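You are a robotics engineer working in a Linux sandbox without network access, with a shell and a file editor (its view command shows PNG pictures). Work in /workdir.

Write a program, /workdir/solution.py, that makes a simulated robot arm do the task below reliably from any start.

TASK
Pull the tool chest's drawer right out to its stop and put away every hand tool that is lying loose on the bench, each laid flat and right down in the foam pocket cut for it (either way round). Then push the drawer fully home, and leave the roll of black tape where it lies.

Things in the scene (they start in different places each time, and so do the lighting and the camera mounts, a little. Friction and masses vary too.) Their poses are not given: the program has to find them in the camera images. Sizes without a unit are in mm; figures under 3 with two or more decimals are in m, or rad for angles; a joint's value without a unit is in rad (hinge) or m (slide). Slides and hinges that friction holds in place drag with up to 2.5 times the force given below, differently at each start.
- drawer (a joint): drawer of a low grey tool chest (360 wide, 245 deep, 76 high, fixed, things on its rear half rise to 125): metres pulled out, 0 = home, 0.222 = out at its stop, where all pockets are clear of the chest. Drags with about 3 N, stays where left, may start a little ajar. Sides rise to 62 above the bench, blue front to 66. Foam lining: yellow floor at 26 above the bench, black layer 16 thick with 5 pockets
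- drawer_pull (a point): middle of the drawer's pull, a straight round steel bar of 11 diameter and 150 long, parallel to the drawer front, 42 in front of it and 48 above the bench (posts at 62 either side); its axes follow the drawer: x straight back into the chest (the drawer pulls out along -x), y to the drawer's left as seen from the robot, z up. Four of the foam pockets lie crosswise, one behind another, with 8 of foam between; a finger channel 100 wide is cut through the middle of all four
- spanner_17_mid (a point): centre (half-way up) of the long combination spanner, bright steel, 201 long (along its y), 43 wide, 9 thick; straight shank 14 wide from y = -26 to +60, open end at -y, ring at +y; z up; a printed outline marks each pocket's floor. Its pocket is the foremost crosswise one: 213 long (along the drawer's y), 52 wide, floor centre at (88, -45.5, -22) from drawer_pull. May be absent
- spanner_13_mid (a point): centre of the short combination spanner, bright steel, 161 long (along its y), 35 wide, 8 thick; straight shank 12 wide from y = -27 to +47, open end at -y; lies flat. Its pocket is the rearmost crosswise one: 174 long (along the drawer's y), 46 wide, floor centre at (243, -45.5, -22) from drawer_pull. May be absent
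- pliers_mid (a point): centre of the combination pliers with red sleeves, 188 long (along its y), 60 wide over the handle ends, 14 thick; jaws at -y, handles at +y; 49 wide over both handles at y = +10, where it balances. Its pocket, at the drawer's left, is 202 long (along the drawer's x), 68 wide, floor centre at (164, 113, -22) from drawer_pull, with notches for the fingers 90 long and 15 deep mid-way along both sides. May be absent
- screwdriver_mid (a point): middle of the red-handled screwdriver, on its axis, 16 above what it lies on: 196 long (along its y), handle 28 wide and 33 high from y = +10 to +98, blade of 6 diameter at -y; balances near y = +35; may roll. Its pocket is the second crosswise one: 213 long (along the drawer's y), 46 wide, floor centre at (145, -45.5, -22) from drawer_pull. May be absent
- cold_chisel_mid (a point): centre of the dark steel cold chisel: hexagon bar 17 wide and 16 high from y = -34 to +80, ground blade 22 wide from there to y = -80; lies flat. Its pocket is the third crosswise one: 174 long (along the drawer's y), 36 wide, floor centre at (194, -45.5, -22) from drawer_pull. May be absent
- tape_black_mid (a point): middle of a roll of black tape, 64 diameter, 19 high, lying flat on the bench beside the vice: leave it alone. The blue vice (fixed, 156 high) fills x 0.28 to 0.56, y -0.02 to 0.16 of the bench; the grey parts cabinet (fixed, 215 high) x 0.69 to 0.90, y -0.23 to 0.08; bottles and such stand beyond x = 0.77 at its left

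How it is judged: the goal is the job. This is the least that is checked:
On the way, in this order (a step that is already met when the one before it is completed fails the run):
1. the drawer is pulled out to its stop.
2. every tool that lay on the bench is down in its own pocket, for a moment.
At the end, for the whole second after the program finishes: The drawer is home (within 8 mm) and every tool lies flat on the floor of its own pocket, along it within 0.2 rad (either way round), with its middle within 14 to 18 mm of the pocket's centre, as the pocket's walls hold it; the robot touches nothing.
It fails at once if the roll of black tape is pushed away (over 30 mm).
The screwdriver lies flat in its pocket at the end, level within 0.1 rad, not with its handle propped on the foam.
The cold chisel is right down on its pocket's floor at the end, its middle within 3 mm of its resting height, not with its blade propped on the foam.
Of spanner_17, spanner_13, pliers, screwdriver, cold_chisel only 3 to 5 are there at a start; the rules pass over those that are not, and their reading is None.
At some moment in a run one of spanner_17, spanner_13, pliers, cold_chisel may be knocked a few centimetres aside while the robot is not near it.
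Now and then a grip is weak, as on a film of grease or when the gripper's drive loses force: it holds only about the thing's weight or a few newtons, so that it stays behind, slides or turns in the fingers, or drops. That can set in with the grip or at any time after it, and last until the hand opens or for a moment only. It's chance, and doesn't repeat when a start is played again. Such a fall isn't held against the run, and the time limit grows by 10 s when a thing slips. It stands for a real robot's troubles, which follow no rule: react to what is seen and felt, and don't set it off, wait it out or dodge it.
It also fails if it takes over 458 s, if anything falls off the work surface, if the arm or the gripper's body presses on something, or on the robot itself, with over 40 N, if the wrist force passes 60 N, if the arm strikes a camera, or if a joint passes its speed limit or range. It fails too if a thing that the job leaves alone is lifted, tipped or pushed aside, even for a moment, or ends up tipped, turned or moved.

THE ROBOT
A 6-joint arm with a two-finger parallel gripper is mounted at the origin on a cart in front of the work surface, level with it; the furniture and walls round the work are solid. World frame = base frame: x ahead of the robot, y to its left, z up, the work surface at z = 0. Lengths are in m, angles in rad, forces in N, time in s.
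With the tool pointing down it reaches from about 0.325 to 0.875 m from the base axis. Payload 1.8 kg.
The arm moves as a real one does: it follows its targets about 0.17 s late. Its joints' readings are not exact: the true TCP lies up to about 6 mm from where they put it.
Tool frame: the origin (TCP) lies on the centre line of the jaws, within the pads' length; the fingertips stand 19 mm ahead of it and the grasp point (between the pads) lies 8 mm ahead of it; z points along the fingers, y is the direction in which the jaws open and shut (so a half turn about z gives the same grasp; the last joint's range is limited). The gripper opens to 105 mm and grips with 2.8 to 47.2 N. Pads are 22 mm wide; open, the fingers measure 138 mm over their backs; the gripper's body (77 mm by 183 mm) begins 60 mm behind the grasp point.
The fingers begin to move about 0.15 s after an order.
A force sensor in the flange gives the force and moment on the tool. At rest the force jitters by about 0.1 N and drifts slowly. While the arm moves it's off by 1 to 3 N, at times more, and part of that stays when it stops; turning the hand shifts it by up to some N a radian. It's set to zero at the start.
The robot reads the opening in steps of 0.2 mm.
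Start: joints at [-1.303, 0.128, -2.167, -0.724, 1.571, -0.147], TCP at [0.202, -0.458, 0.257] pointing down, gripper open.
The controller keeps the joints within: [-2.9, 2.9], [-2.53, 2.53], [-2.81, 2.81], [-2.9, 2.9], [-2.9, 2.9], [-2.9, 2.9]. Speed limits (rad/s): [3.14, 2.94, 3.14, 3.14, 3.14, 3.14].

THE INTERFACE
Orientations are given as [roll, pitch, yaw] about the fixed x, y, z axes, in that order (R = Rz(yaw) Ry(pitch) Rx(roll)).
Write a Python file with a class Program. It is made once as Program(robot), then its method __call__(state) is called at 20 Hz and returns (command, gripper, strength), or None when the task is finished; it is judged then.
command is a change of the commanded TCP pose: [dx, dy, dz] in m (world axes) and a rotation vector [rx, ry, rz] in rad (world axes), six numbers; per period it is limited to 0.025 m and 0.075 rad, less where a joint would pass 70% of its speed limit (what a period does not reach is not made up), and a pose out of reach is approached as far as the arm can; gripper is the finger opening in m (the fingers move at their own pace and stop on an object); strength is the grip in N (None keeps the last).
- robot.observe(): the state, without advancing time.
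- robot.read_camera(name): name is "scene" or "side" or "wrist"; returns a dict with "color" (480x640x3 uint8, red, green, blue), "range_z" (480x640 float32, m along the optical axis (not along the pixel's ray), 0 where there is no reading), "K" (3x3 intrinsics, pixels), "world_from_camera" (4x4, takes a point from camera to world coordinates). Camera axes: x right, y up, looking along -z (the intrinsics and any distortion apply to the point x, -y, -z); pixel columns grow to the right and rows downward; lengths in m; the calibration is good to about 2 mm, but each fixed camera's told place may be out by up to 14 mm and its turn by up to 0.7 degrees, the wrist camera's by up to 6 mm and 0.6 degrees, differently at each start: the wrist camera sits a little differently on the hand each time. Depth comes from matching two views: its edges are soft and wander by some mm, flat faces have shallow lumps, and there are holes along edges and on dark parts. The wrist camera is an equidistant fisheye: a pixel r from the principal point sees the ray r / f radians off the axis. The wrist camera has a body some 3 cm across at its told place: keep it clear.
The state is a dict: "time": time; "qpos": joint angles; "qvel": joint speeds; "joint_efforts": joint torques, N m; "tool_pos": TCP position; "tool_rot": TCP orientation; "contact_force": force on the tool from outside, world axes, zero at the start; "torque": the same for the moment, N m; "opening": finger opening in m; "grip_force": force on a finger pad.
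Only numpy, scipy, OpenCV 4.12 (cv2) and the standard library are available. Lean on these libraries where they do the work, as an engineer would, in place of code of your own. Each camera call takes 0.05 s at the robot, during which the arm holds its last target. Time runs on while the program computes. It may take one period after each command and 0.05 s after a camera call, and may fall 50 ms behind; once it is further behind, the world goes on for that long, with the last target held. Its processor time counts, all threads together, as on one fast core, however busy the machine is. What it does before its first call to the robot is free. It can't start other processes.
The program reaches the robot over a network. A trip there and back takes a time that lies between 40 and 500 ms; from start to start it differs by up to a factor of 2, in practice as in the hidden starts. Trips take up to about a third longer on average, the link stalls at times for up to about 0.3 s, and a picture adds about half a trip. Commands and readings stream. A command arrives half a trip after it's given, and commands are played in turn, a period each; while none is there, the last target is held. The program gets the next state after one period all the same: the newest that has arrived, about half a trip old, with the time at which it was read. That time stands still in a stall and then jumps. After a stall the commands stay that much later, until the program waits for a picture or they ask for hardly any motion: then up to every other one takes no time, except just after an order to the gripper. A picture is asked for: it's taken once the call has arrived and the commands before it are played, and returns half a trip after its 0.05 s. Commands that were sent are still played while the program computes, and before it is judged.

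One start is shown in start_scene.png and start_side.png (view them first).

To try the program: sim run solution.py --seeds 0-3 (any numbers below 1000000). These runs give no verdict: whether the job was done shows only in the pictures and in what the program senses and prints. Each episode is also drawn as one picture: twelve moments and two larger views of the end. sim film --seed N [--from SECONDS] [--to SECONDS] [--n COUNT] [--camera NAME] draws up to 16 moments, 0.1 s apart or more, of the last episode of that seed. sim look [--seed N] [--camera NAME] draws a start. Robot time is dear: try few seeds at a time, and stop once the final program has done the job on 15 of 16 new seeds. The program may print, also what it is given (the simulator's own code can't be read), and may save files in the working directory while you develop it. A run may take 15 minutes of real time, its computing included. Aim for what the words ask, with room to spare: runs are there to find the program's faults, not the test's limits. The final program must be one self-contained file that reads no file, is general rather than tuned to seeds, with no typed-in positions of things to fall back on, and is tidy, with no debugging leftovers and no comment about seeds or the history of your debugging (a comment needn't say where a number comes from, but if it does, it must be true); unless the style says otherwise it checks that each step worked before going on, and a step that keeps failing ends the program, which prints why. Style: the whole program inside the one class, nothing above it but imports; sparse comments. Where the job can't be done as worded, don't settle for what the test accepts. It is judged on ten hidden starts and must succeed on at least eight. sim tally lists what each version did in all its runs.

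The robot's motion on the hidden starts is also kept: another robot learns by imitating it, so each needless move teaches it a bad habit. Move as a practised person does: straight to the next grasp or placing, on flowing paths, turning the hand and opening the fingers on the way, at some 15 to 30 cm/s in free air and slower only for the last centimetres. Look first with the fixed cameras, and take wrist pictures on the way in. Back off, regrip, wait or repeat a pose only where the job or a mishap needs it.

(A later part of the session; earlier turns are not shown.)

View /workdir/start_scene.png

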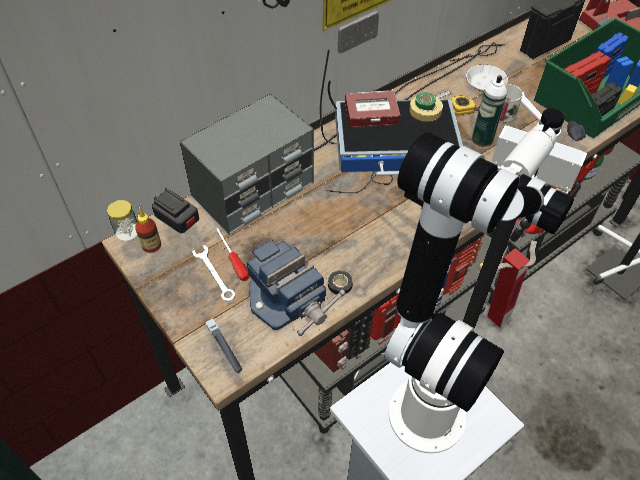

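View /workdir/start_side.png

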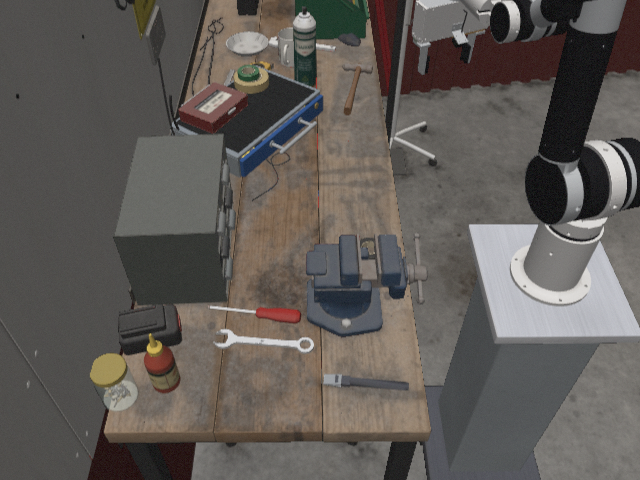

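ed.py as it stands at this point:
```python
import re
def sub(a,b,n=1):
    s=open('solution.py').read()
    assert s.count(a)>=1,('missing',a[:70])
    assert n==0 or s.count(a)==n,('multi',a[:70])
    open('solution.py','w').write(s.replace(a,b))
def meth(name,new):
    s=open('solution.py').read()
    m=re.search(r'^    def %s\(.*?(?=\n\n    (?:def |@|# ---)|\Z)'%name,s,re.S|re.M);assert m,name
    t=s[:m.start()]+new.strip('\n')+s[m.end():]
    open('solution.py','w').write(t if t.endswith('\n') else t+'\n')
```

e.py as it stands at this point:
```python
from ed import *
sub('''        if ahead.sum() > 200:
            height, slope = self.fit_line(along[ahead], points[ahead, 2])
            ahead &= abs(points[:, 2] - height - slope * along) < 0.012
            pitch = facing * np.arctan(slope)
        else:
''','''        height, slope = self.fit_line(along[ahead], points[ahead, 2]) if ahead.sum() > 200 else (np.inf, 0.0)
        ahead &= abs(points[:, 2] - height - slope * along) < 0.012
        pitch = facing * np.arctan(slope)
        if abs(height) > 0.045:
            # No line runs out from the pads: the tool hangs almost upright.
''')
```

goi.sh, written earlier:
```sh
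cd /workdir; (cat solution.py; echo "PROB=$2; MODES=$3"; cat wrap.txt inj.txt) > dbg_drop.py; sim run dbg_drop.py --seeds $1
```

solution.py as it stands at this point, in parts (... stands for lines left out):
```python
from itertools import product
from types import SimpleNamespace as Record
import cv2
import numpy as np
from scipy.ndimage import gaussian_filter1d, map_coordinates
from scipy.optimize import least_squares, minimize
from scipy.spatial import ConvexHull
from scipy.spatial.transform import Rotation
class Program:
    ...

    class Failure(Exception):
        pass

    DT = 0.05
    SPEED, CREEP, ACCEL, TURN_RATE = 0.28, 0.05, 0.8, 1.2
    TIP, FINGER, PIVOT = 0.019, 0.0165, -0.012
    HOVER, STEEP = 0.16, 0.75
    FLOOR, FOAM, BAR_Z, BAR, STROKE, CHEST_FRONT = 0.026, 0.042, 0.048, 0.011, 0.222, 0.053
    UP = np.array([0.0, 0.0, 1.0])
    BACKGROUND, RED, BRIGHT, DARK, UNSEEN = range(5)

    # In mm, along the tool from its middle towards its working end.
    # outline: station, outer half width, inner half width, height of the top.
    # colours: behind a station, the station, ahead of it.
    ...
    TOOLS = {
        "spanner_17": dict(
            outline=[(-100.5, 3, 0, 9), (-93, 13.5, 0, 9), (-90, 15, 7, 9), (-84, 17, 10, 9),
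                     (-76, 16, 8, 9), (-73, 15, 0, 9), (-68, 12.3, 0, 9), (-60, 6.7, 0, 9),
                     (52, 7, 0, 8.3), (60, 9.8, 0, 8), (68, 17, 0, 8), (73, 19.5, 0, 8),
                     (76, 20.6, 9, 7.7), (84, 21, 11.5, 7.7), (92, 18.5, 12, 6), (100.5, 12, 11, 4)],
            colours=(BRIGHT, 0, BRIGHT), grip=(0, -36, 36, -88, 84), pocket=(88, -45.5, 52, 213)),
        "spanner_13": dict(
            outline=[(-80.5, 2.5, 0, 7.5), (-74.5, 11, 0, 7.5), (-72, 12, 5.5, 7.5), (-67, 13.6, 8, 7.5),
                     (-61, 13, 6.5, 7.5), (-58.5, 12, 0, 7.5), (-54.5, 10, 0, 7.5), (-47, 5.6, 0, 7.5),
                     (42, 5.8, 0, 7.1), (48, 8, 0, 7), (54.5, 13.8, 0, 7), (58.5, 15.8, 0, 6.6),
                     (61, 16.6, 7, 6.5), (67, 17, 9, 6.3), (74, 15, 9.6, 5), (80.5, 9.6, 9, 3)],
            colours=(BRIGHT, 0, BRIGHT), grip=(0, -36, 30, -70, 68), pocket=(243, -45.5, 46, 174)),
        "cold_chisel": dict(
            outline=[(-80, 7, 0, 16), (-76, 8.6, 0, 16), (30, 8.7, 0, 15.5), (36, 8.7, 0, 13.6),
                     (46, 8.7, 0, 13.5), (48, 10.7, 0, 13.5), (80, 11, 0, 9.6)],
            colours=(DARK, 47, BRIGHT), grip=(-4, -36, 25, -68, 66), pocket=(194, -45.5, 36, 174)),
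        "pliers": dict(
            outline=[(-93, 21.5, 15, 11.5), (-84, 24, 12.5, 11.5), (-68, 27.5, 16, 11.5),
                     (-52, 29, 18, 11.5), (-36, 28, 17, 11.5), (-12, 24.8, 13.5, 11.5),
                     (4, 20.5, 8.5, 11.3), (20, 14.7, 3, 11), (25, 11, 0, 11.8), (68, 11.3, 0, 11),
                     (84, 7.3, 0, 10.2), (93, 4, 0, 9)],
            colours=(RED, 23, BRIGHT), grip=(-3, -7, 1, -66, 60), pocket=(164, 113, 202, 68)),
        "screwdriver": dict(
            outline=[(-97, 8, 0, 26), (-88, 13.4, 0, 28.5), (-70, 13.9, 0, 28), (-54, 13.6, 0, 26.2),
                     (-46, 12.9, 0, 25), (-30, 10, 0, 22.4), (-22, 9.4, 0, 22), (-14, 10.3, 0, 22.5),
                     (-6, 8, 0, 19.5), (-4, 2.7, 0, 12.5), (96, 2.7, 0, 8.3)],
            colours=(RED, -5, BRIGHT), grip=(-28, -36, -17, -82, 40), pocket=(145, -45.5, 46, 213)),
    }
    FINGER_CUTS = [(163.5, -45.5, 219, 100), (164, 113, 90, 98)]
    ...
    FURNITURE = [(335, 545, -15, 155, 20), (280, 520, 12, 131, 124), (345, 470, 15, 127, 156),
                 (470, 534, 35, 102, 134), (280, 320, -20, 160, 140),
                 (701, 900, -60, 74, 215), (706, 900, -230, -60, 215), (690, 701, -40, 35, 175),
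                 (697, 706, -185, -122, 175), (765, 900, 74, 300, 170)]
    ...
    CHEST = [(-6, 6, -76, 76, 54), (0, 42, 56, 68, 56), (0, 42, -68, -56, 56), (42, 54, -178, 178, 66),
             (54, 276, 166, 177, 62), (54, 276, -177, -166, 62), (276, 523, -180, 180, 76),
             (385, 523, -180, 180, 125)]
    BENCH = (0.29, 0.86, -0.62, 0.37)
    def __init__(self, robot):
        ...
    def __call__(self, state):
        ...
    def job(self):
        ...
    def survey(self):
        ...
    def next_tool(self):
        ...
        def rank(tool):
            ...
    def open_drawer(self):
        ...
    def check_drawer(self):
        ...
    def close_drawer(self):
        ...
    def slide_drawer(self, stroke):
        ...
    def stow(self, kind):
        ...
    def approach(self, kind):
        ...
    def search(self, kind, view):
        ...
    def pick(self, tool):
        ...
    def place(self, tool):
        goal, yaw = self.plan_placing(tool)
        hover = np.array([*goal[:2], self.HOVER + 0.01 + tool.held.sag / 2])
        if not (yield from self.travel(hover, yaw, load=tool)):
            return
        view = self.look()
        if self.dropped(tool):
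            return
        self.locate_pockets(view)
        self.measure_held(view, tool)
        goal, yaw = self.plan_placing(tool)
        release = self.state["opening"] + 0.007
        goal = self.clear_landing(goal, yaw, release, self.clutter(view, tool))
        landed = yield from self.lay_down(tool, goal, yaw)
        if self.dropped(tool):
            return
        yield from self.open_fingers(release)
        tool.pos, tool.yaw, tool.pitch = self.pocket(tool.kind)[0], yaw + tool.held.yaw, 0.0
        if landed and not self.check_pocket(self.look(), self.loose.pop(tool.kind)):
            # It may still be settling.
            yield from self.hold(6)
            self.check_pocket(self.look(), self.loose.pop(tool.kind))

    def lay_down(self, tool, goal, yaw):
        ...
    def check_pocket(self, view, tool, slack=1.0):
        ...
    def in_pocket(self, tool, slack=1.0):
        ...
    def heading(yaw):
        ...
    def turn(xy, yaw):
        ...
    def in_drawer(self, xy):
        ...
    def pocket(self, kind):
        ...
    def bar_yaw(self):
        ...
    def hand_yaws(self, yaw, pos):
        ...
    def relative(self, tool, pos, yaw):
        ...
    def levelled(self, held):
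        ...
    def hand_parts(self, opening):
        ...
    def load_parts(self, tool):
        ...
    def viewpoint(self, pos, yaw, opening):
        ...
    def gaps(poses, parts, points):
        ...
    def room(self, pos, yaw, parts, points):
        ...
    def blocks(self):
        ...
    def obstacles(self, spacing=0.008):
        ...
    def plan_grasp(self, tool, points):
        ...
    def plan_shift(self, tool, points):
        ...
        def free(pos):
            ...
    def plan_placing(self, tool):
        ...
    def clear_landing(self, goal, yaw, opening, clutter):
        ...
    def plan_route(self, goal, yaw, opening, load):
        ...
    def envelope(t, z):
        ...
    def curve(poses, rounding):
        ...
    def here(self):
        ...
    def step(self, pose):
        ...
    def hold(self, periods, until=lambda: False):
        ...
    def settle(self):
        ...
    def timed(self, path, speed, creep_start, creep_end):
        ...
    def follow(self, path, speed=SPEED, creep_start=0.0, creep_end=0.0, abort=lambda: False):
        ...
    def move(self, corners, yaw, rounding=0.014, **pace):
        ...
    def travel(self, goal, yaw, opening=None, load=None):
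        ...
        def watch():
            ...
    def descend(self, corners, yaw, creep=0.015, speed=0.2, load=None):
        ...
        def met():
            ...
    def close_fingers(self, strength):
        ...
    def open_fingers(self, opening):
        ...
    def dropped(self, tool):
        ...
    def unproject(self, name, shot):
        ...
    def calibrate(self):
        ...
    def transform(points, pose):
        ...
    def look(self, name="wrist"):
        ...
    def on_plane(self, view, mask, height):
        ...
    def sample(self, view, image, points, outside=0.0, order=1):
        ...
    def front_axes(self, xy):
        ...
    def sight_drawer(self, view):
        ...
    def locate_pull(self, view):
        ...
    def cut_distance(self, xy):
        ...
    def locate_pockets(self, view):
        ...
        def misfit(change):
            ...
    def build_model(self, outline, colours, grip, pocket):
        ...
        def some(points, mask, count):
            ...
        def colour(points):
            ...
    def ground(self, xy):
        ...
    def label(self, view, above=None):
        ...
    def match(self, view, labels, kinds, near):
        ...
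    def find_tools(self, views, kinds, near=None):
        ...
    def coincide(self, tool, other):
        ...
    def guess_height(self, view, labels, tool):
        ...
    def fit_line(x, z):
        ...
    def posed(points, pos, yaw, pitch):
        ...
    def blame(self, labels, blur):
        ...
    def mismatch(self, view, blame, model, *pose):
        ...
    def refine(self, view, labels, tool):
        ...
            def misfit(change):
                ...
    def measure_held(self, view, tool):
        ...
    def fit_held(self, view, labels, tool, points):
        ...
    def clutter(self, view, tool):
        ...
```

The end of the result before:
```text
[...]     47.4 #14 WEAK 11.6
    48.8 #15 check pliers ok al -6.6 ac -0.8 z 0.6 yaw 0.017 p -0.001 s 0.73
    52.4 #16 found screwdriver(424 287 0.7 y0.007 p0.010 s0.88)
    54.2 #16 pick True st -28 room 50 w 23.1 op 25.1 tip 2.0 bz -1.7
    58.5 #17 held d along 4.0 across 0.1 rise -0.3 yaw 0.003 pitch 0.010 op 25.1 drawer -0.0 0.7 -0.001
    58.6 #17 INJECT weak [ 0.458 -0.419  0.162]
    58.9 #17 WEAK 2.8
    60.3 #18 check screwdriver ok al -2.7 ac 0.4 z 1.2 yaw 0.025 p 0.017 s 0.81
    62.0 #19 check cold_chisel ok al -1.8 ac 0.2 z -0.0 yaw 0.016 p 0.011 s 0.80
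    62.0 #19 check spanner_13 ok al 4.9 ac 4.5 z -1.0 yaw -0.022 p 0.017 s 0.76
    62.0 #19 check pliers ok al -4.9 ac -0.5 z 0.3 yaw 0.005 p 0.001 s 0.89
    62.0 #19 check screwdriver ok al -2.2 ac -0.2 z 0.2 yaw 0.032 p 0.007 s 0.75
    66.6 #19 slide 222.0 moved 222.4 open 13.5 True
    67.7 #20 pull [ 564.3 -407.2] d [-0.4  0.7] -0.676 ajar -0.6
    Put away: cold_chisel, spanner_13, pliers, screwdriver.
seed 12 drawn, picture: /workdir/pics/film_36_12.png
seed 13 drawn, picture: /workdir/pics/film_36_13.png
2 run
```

```bash
cd /workdir && cat > e.py <<'E'
from ed import *
sub('''        goal = self.clear_landing(goal, yaw, release, self.clutter(view, tool))
''','''        clutter = self.clutter(view, tool)
        goal = self.clear_landing(goal, yaw, release, clutter[clutter[:, 2] < 0.066])
''')
E
python3 e.py; awk 'length>120' solution.py; sh goi.sh 16-17 0.9 "['weak','weak','drop']"
```

```text
seed 16: ran (63.07 s, 3.2 s of it while the program computed)
  peaks (forces smoothed over 0.04 s; joint_speed as a share of its limit): {'wrist_N': 24.79, 'joint_speed': 0.4}
  printed:
    /workdir/runs/22224_950
    1.1 #3 found spanner_13(647 92 0.0 y0.049 p0.000 s0.93) pliers(410 276 0.0 y-0.091 p0.000 s0.92) screwdriver(577 -77 0.0 y-0.122 p0.000 s0.85)
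    4.4 #4 pull [ 543.  -408.8] d [ 1.5 15.3] -0.666 ajar 18.4
    8.9 #4 slide -203.6 moved 204.7 open 16.7 True
    11.9 #5 found spanner_13(641 99 -0.2 y0.054 p0.009 s0.88)
    13.9 #5 pick True st 0 room 13 w 11.5 op 10.5 tip 1.4 bz -3.0
    16.5 #5 INJECT drop [ 0.578 -0.27   0.174]
    16.9 #5 WEAK 0.0
    17.2 #5 DROPPED spanner_13 [ 0.583 -0.235  0.   ]
    18.9 #6 found spanner_13(567 -300 49.3 y0.669 p0.202 s0.80)
    20.3 #7 found spanner_13(566 -302 49.0 y0.669 p0.196 s0.83)
    22.3 #7 pick True st 0 room 21 w 11.5 op 9.6 tip 52.8 bz -3.0
    24.1 #8 held d along 0.9 across 0.0 rise -0.2 yaw 0.004 pitch 0.193 op 9.4 drawer -0.5 0.7 -0.004
    26.1 #9 check spanner_13 ok al 0.8 ac 0.1 z -0.1 yaw 0.002 p 0.006 s 0.73
    30.3 #10 found pliers(420 272 0.6 y-0.075 p0.003 s0.90)
    32.3 #10 pick True st -3 room 48 w 50.0 op 47.2 tip 2.1 bz -1.9
    33.7 #10 INJECT weak [0.546 0.134 0.2  ]
    34.0 #10 WEAK 2.7
    35.9 #11 held d along -10.3 across 0.0 rise 3.2 yaw 0.000 pitch -1.274 op 45.2 drawer 0.6 -0.8 -0.002
    39.2 #11 DROPPED pliers [ 0.577 -0.293  0.   ]
    39.3 #11 DESCENT ABORTED
    39.3 #11 DROPPED pliers [ 0.577 -0.293  0.   ]
    40.6 #12 found
    40.6 #12 SEARCH pliers
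    40.6 #12 found
    41.7 #14 found screwdriver(581 -78 0.0 y-0.116 p0.000 s0.85)
    41.7 #14 route len 0.14 top 0.30 cpu 0.00
    43.1 #15 found pliers(582 -289 26.5 y-0.542 p0.005 s0.76)
    43.1 #15 route len 0.12 top 0.30 cpu 0.00
    44.8 #16 found pliers(582 -289 26.4 y-0.537 p0.003 s0.81)
    46.6 #17 found screwdriver(589 -83 0.8 y-0.117 p0.011 s0.96)
    48.5 #17 pick True st -28 room 13 w 23.1 op 24.9 tip 2.1 bz -2.4
    50.6 #17 INJECT weak [ 0.503 -0.344  0.156]
    50.8 #17 WEAK 2.7
    51.6 #18 held d along -1.6 across 0.0 rise 20.7 yaw 0.000 pitch 0.739 op 25.1 drawer -0.4 0.9 -0.002
    54.6 #19 check screwdriver ok al 1.6 ac 3.5 z 0.9 yaw 0.021 p 0.013 s 0.81
    56.3 #20 check spanner_13 ok al 0.4 ac -1.2 z -0.4 yaw 0.005 p 0.008 s 0.81
    56.3 #20 check pliers ok al -3.9 ac 6.9 z 0.2 yaw 0.134 p 0.000 s 0.80
    56.3 #20 check screwdriver ok al -3.9 ac 2.7 z 0.8 yaw 0.032 p 0.002 s 0.68
    60.6 #20 slide 222.0 moved 222.2 open 16.1 True
    61.7 #21 pull [ 557.7 -420. ] d [-0.5  0.9] -0.663 ajar -0.4
    Put away: spanner_13, pliers, screwdriver.
seed 17: ran (75.91 s, 2.71 s of it while the program computed)
  peaks (forces smoothed over 0.04 s; joint_speed as a share of its limit): {'wrist_N': 24.34, 'joint_speed': 0.4}
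  printed:
    /workdir/runs/22224_429
    1.5 #3 found spanner_17(621 169 0.0 y-0.114 p0.000 s0.89) pliers(422 282 0.0 y0.023 p0.000 s0.87) screwdriver(640 121 0.0 y-0.078 p0.000 s0.75)
    5.0 #4 pull [ 559.4 -424.1] d [5.9 7.6] -0.666 ajar 6.1
    10.0 #4 slide -215.9 moved 217.4 open 17.1 True
    13.4 #5 found spanner_17(626 174 0.1 y-0.113 p0.007 s0.89)
    15.7 #5 pick True st 0 room 24 w 13.8 op 13.9 tip 1.6 bz -4.0
    16.2 #5 INJECT weak [0.624 0.174 0.103]
    16.6 #5 WEAK 2.8
    19.8 #6 held d along 0.9 across -0.0 rise 1.1 yaw -0.003 pitch 0.001 op 13.9 drawer 1.4 -2.5 0.003
    21.9 #7 check spanner_17 ok al -0.0 ac 0.4 z -0.0 yaw -0.001 p 0.009 s 0.70
    25.9 #8 found pliers(413 271 0.6 y0.054 p0.003 s0.75)
    27.9 #8 pick True st -3 room 47 w 50.0 op 48.2 tip 2.2 bz -3.0
    29.4 #8 INJECT weak [0.543 0.077 0.201]
    29.8 #8 WEAK 2.8
    30.1 #8 DROPPED pliers [0.55  0.054 0.   ]
    31.9 #9 found
    31.9 #9 SEARCH pliers
    31.9 #9 found pliers(649 -54 0.4 y1.052 p-0.000 s0.87) screwdriver(657 233 -0.8 y-0.253 p0.006 s0.41)
    31.9 #9 route len 0.18 top 0.26 cpu 0.00
    34.5 #10 found pliers(649 -53 0.4 y1.052 p0.004 s0.87)
    34.5 #10 pick False st -3 room 0 w 50.0 op 67.9 tip 1.9 bz -4.6
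    34.5 #10 route len 0.25 top 0.26 cpu 0.00
    36.9 #11 found
    36.9 #11 SEARCH screwdriver
    36.9 #11 found pliers(649 -54 0.3 y1.056 p0.000 s0.82) screwdriver(656 238 0.1 y-0.319 p-0.001 s0.72)
    38.5 #12 found screwdriver(655 235 0.9 y-0.324 p0.010 s0.87)
    40.6 #12 pick True st -28 room 50 w 23.1 op 25.1 tip 2.2 bz -4.2
    42.1 #12 INJECT drop [0.599 0.19  0.206]
    42.6 #12 WEAK 0.0
    42.9 #12 DROPPED screwdriver [0.631 0.204 0.   ]
    44.9 #13 found screwdriver(641 189 0.8 y0.350 p0.010 s0.94)
    47.0 #13 pick True st -28 room 43 w 23.1 op 24.9 tip 2.1 bz -4.0
    51.0 #14 held d along 1.2 across -0.2 rise 0.7 yaw -0.008 pitch 0.007 op 24.9 drawer -0.5 1.0 -0.003
    53.2 #15 check screwdriver ok al -0.6 ac 0.5 z 1.1 yaw 0.006 p 0.012 s 0.83
    53.2 #15 route len 0.52 top 0.26 cpu 0.00
    56.2 #16 found pliers(586 -42 0.3 y1.290 p0.001 s0.68)
    56.2 #16 route len 0.12 top 0.26 cpu 0.00
    57.7 #17 found pliers(586 -42 0.4 y1.282 p-0.002 s0.79)
    60.0 #17 pick True st -7 room 8 w 51.1 op 48.8 tip 2.0 bz -3.8
    63.6 #18 held d along 0.6 across -0.2 rise 1.1 yaw -0.030 pitch -0.029 op 48.8 drawer -0.2 -1.7 0.002
    65.7 #19 check pliers ok al -1.0 ac -0.8 z 0.6 yaw 0.019 p -0.006 s 0.70
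    68.7 #20 check spanner_17 ok al -0.8 ac 0.3 z -0.4 yaw -0.012 p 0.012 s 0.62
    68.7 #20 check screwdriver ok al 1.5 ac 0.6 z 0.4 yaw -0.000 p 0.006 s 0.77
    68.7 #20 check pliers ok al -1.8 ac -0.6 z 0.2 yaw 0.002 p -0.004 s 0.87
    73.2 #20 slide 222.0 moved 222.0 open 17.1 True
    74.5 #21 pull [ 564.5 -427.3] d [-0.6  1.4] -0.66 ajar -0.3
    Put away: spanner_17, screwdriver, pliers.
seed 16 drawn, picture: /workdir/pics/film_38_16.png
seed 17 drawn, picture: /workdir/pics/film_38_17.png
2 run
```

```bash
cd /workdir && cat > e.py <<'E'
from ed import *
sub("    HOVER, STEEP = 0.16, 0.75\n","    HOVER = 0.16\n    STEEP = 0.75\n")
E
python3 e.py; md5sum solution.py; sim run solution.py --seeds 100-103
```

```text
af43bb023934e9e94124cb5baf016929  solution.py
seed 100: ran (52.46 s, 1.41 s of it while the program computed)
  peaks (forces smoothed over 0.04 s; joint_speed as a share of its limit): {'wrist_N': 22.08, 'joint_speed': 0.4}
  printed:
    Put away: cold_chisel, spanner_13, screwdriver.
seed 101: ran (49.67 s, 1.69 s of it while the program computed)
  peaks (forces smoothed over 0.04 s; joint_speed as a share of its limit): {'wrist_N': 23.16, 'joint_speed': 0.39}
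  printed:
    Put away: pliers, spanner_17, spanner_13.
seed 102: ran (75.9 s, 2.51 s of it while the program computed)
  peaks (forces smoothed over 0.04 s; joint_speed as a share of its limit): {'wrist_N': 22.32, 'joint_speed': 0.4}
  printed:
    Put away: cold_chisel, spanner_13, pliers, spanner_17, screwdriver.
seed 103: ran (67.38 s, 2.09 s of it while the program computed)
  peaks (forces smoothed over 0.04 s; joint_speed as a share of its limit): {'wrist_N': 23.4, 'joint_speed': 0.41}
  printed:
    Put away: pliers, spanner_17, spanner_13, screwdriver.
seed 100 drawn, picture: /workdir/pics/film_42_100.png
seed 101 drawn, picture: /workdir/pics/film_42_101.png
seed 102 drawn, picture: /workdir/pics/film_42_102.png
seed 103 drawn, picture: /workdir/pics/film_42_103.png
4 run
```

View /workdir/pics/film_42_102.png

```bash
cd /workdir && sim film --seed 102 --from 68 --to 69 --n 2 --camera wrist; sim film --seed 102 --from 0 --to 76 --n 2 --camera side; python3 -c "
import cv2,glob
for f in sorted(glob.glob('pics/part*102*')): print(f,cv2.imread(f).shape)"
```

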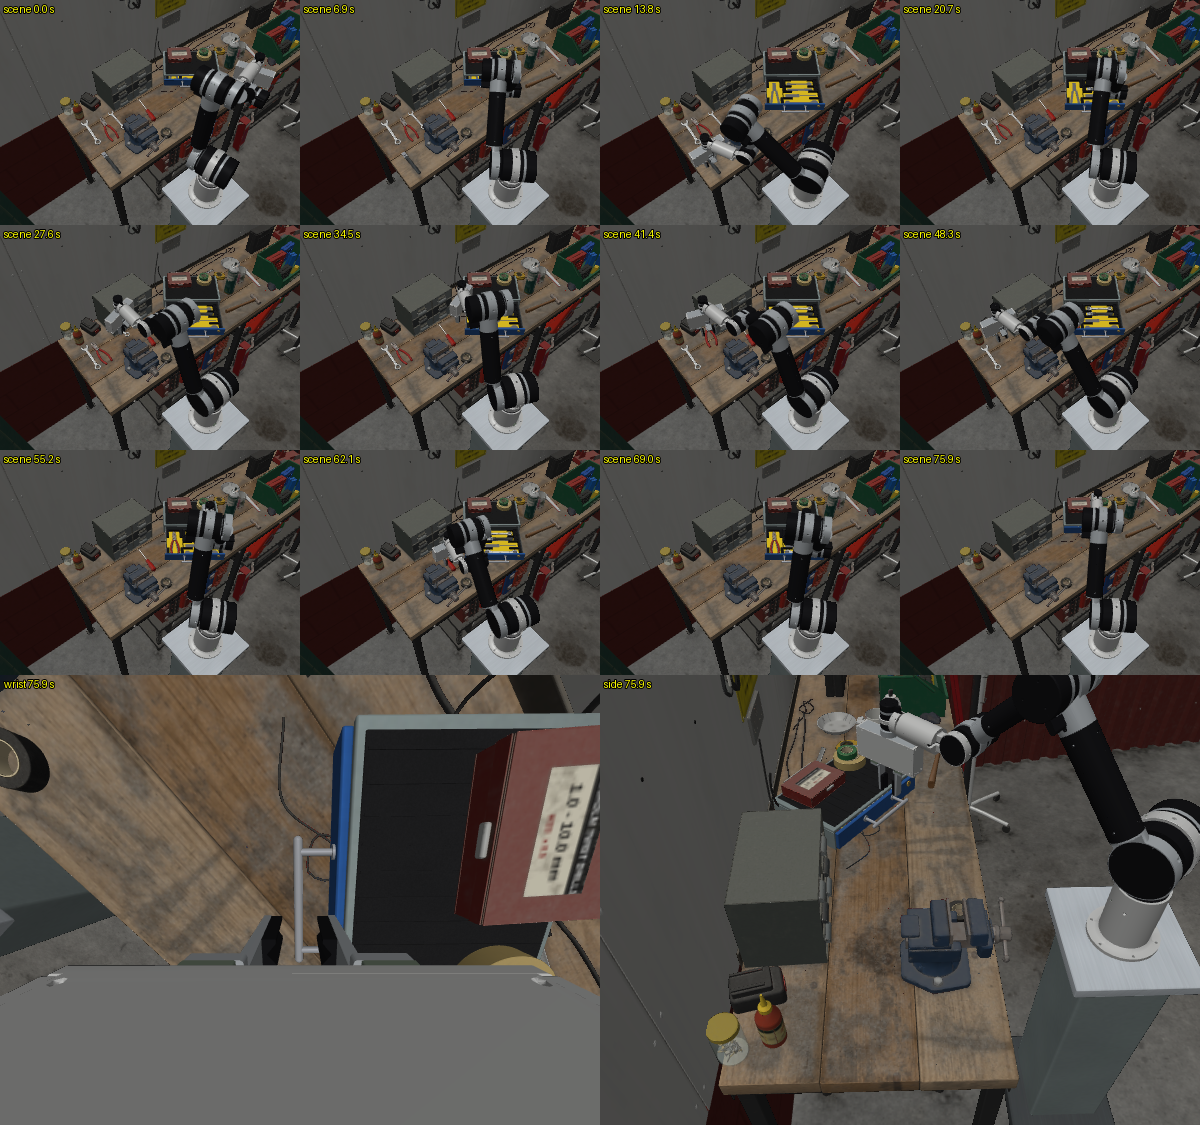

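```text
picture: /workdir/pics/part_2_102.png
picture: /workdir/pics/part_3_102.png
pics/part_2_102.png (450, 1200, 3)
pics/part_3_102.png (450, 1200, 3)
```

```bash
cd /workdir && cat > sheet.py <<'E'
import sys,subprocess,cv2,re,glob,os,numpy as np
rows=[]
def film(s,a,b,n,cam):
    o=subprocess.run(f'sim film --seed {s} --from {a} --to {b} --n {n} --camera {cam}',shell=True,capture_output=True,text=True).stdout
    return cv2.imread(re.search(r'/workdir/\S+png',o).group(0))
for a in sys.argv[1:]:
    s,T=a.split(':');T=float(T)
    w=film(s,T-6.2,T,2,'wrist'); c=film(s,0,T,2,'scene')
    r=np.hstack([c[:,:600][60:400,0:480],w[:340,60:540],c[:,600:][60:400,0:480],w[:340,660:1140]])
    cv2.putText(r,s,(5,30),0,1,(0,255,255),2);rows.append(r)
cv2.imwrite('m1.png',np.vstack(rows))
E
python3 sheet.py 100:52.4 101:49.6 102:75.9 103:67.3
```

View /workdir/m1.png

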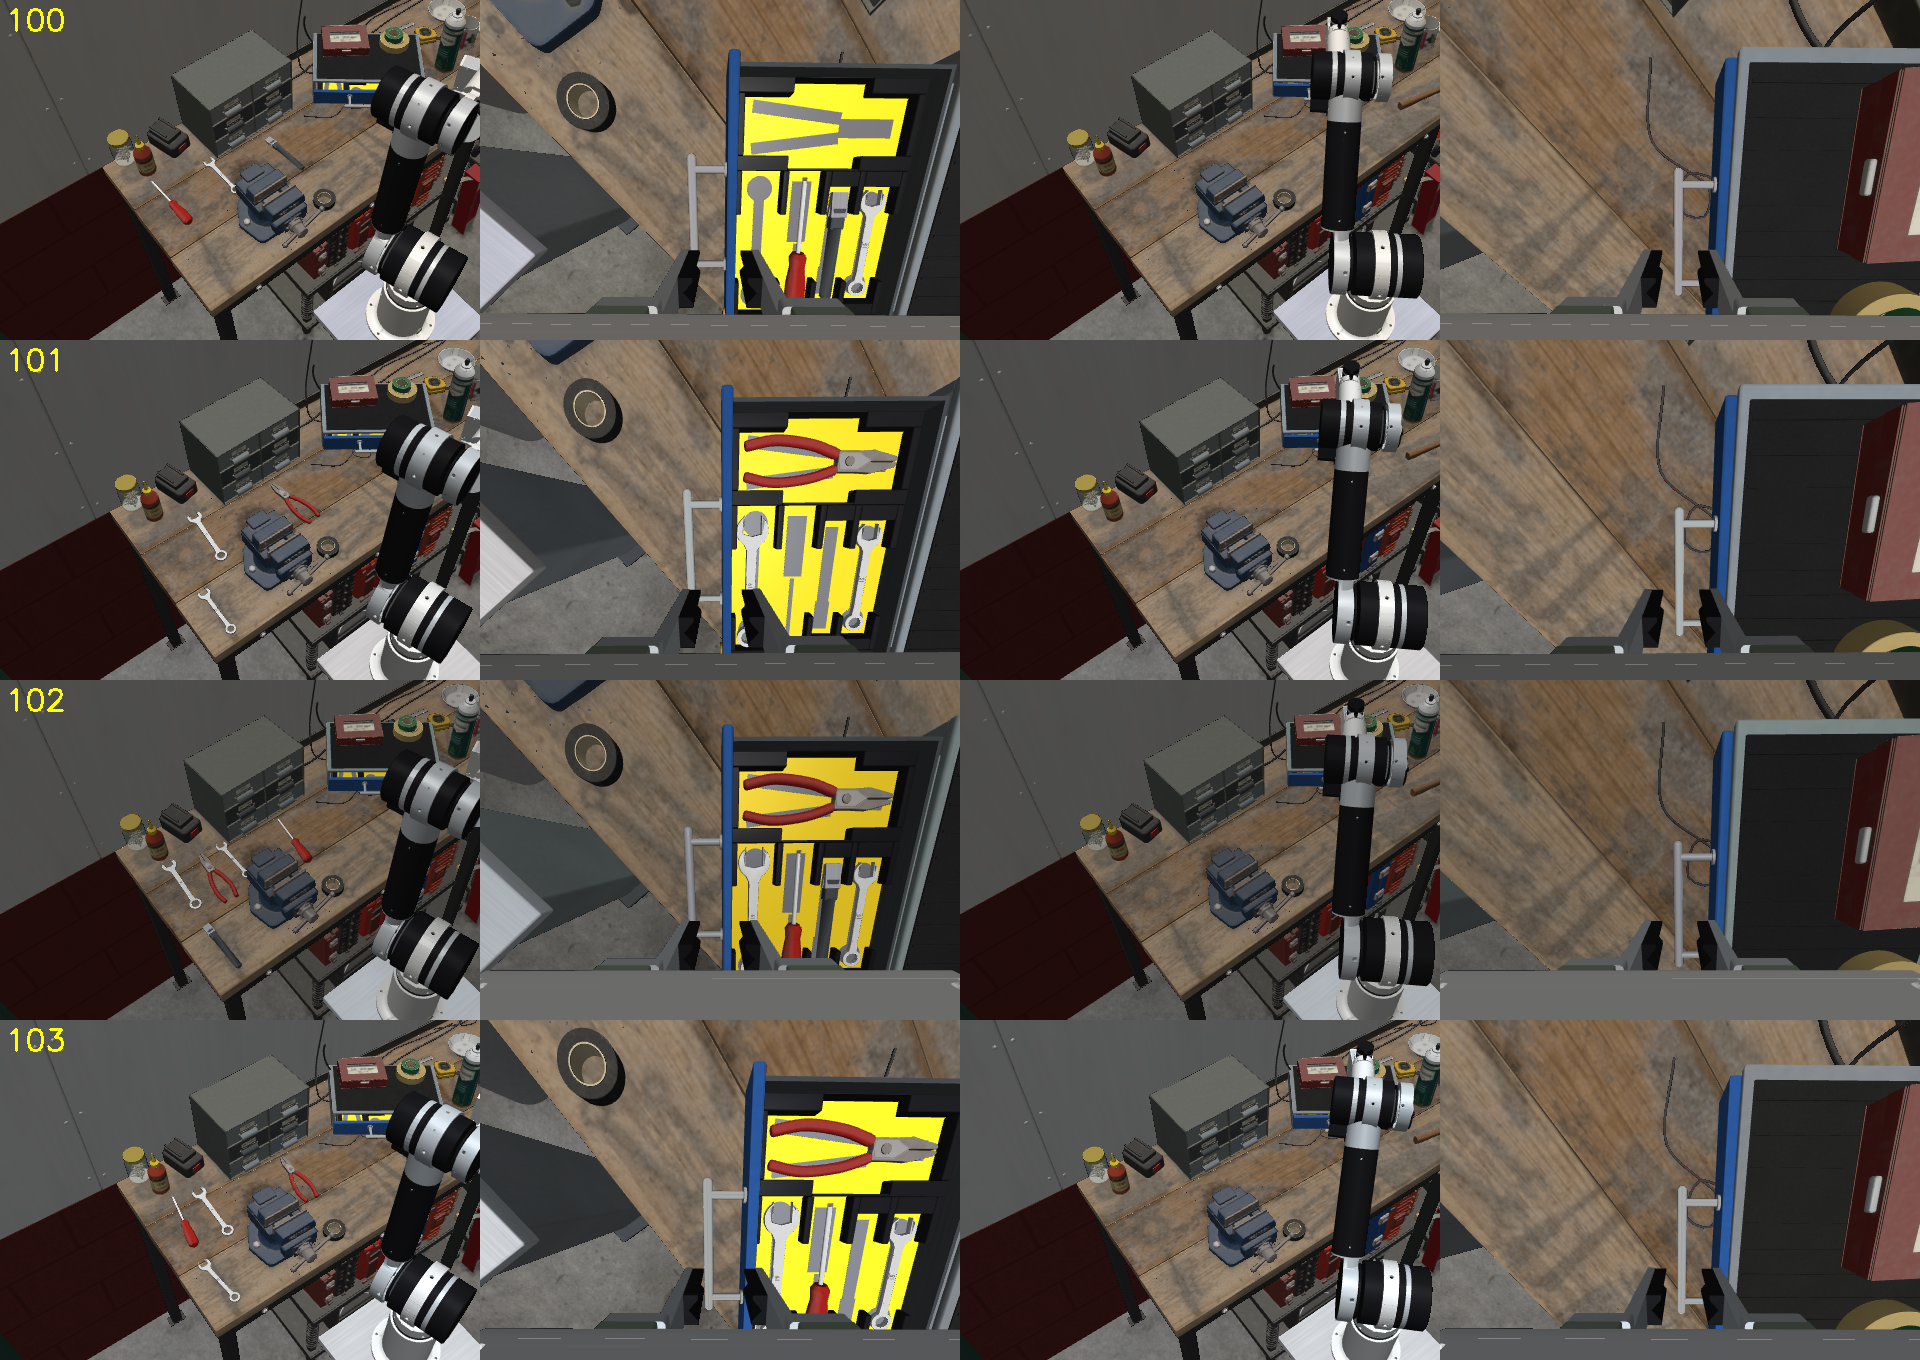

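```bash
cd /workdir && cat > fin.sh <<'E'
cd /workdir; sim run solution.py --seeds $1 | tee last.txt | grep -v drawn; cat last.txt >> final.txt
python3 sheet.py $(python3 -c "
import re
print(*['%s:%.1f'%(s,float(t)-.05) for s,t in re.findall(r'seed (\d+): .*?\((\d+\.?\d*) s,',open('last.txt').read())])")
E
sh fin.sh 104-107
```

View /workdir/m1.png

```text
seed 104: ran (78.03 s, 2.45 s of it while the program computed)
  peaks (forces smoothed over 0.04 s; joint_speed as a share of its limit): {'wrist_N': 23.11, 'joint_speed': 0.41}
  printed:
    Put away: cold_chisel, spanner_13, spanner_17, pliers, screwdriver.
seed 105: ran (57.79 s, 1.77 s of it while the program computed)
  peaks (forces smoothed over 0.04 s; joint_speed as a share of its limit): {'wrist_N': 27.62, 'joint_speed': 0.38}
  printed:
    Put away: spanner_13, pliers, spanner_17.
seed 106: ran (64.73 s, 2.08 s of it while the program computed)
  peaks (forces smoothed over 0.04 s; joint_speed as a share of its limit): {'wrist_N': 28.64, 'joint_speed': 0.4}
  printed:
    Put away: cold_chisel, spanner_17, pliers, spanner_13.
seed 107: ran (63.65 s, 1.72 s of it while the program computed)
  peaks (forces smoothed over 0.04 s; joint_speed as a share of its limit): {'wrist_N': 22.36, 'joint_speed': 0.4}
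  printed:
    Put away: pliers, spanner_13, spanner_17, screwdriver.
4 run
```

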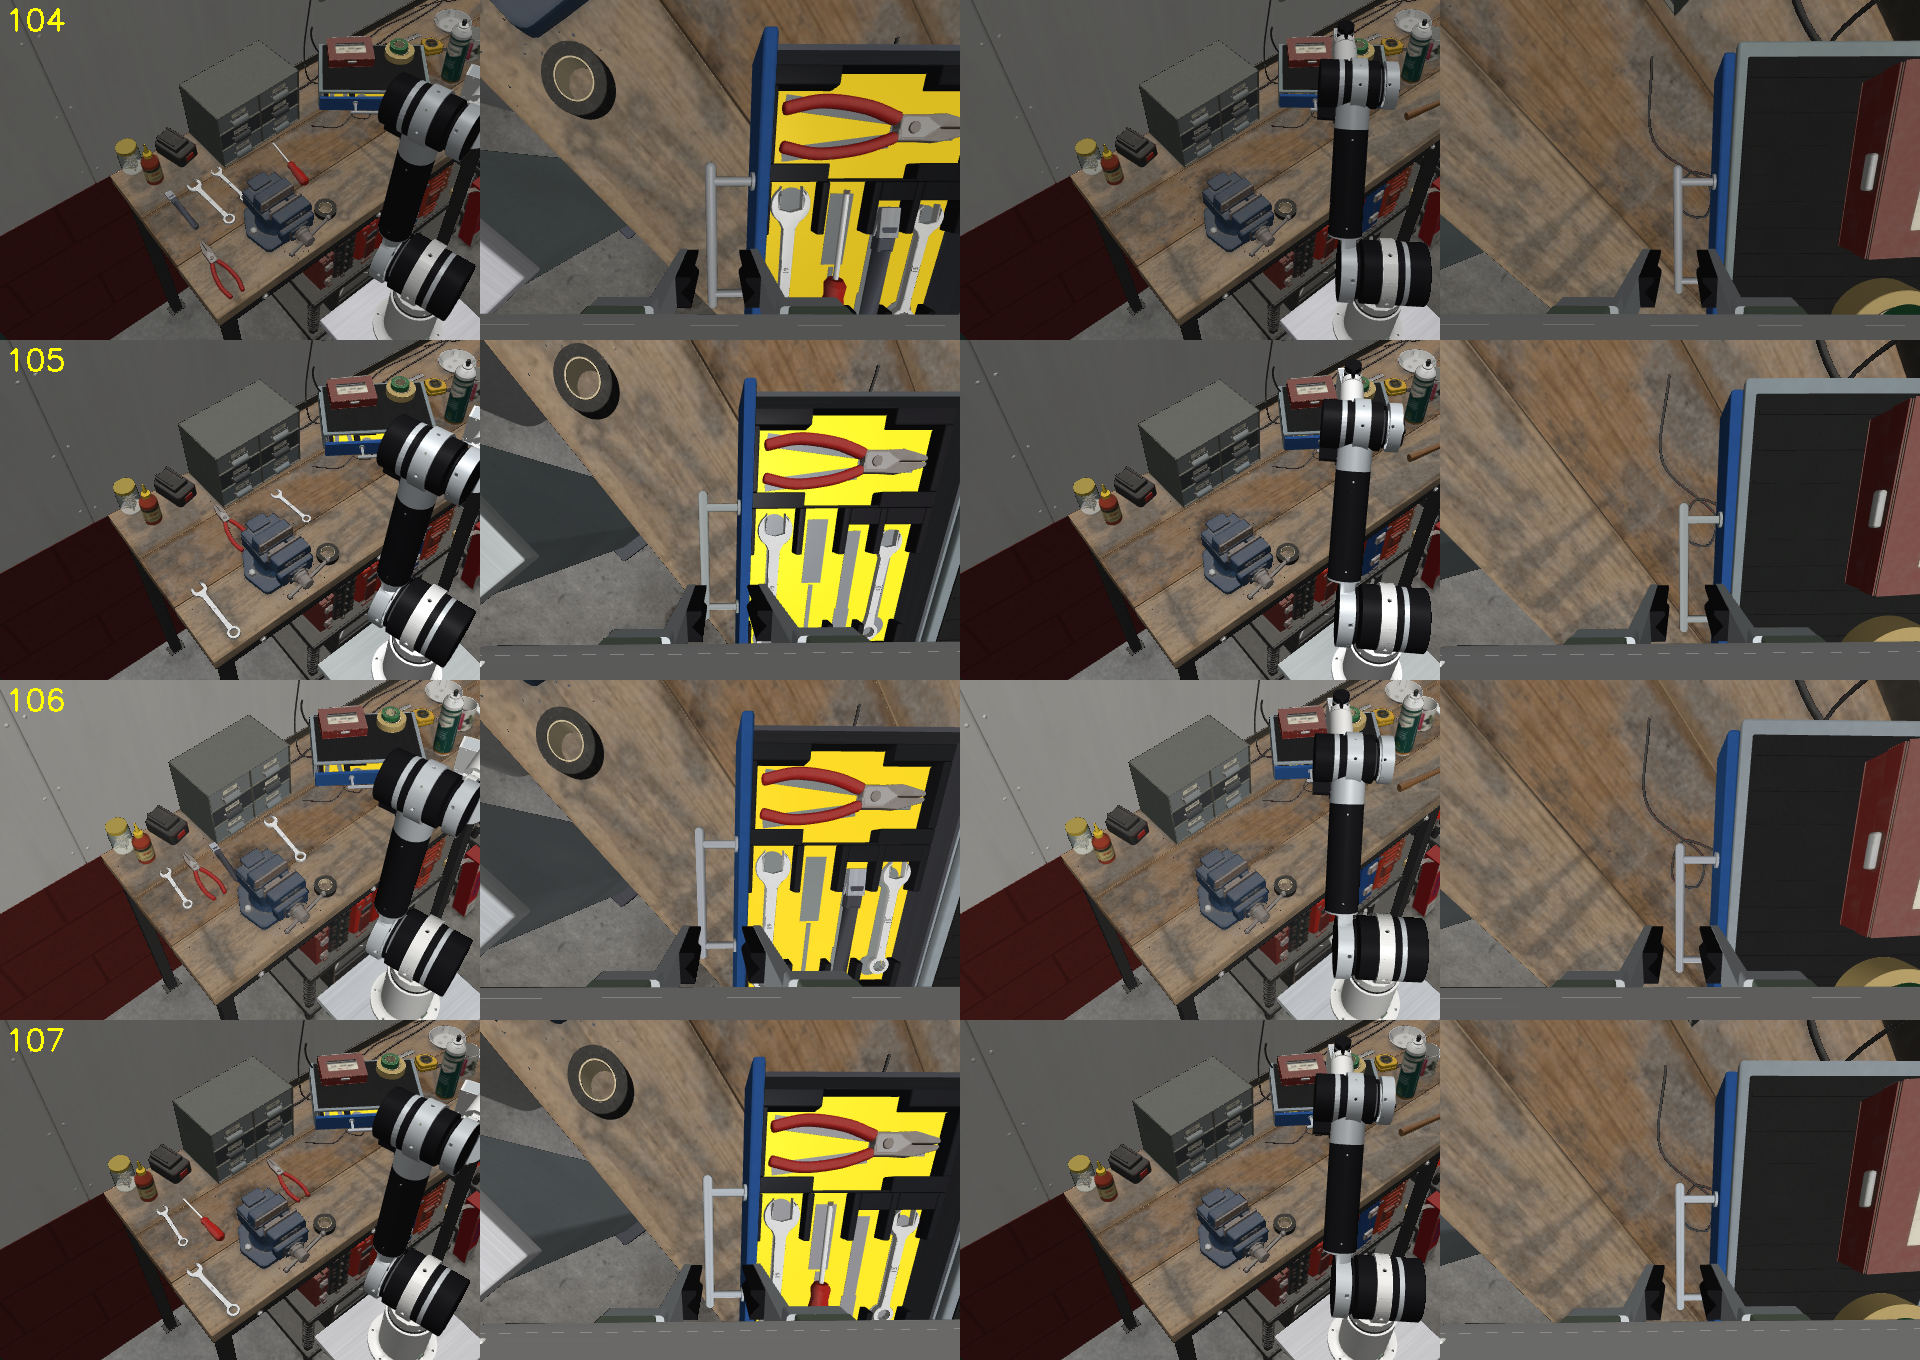

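```bash
cd /workdir && sh fin.sh 108-111
```

View /workdir/m1.png

```text
seed 108: ran (64.52 s, 1.81 s of it while the program computed)
  peaks (forces smoothed over 0.04 s; joint_speed as a share of its limit): {'wrist_N': 22.78, 'joint_speed': 0.4}
  printed:
    Put away: cold_chisel, spanner_13, spanner_17, screwdriver.
seed 109: ran (51.56 s, 1.62 s of it while the program computed)
  peaks (forces smoothed over 0.04 s; joint_speed as a share of its limit): {'wrist_N': 26.23, 'joint_speed': 0.36}
  printed:
    Put away: cold_chisel, spanner_13, screwdriver.
seed 110: ran (52.11 s, 1.63 s of it while the program computed)
  peaks (forces smoothed over 0.04 s; joint_speed as a share of its limit): {'wrist_N': 22.57, 'joint_speed': 0.4}
  printed:
    Put away: cold_chisel, spanner_17, pliers.
seed 111: ran (39.34 s, 2.08 s of it while the program computed)
  peaks (forces smoothed over 0.04 s; joint_speed as a share of its limit): {'wrist_N': 21.85, 'joint_speed': 0.4}
  printed:
    Stopped: there is no room to grasp the spanner_13
4 run
```

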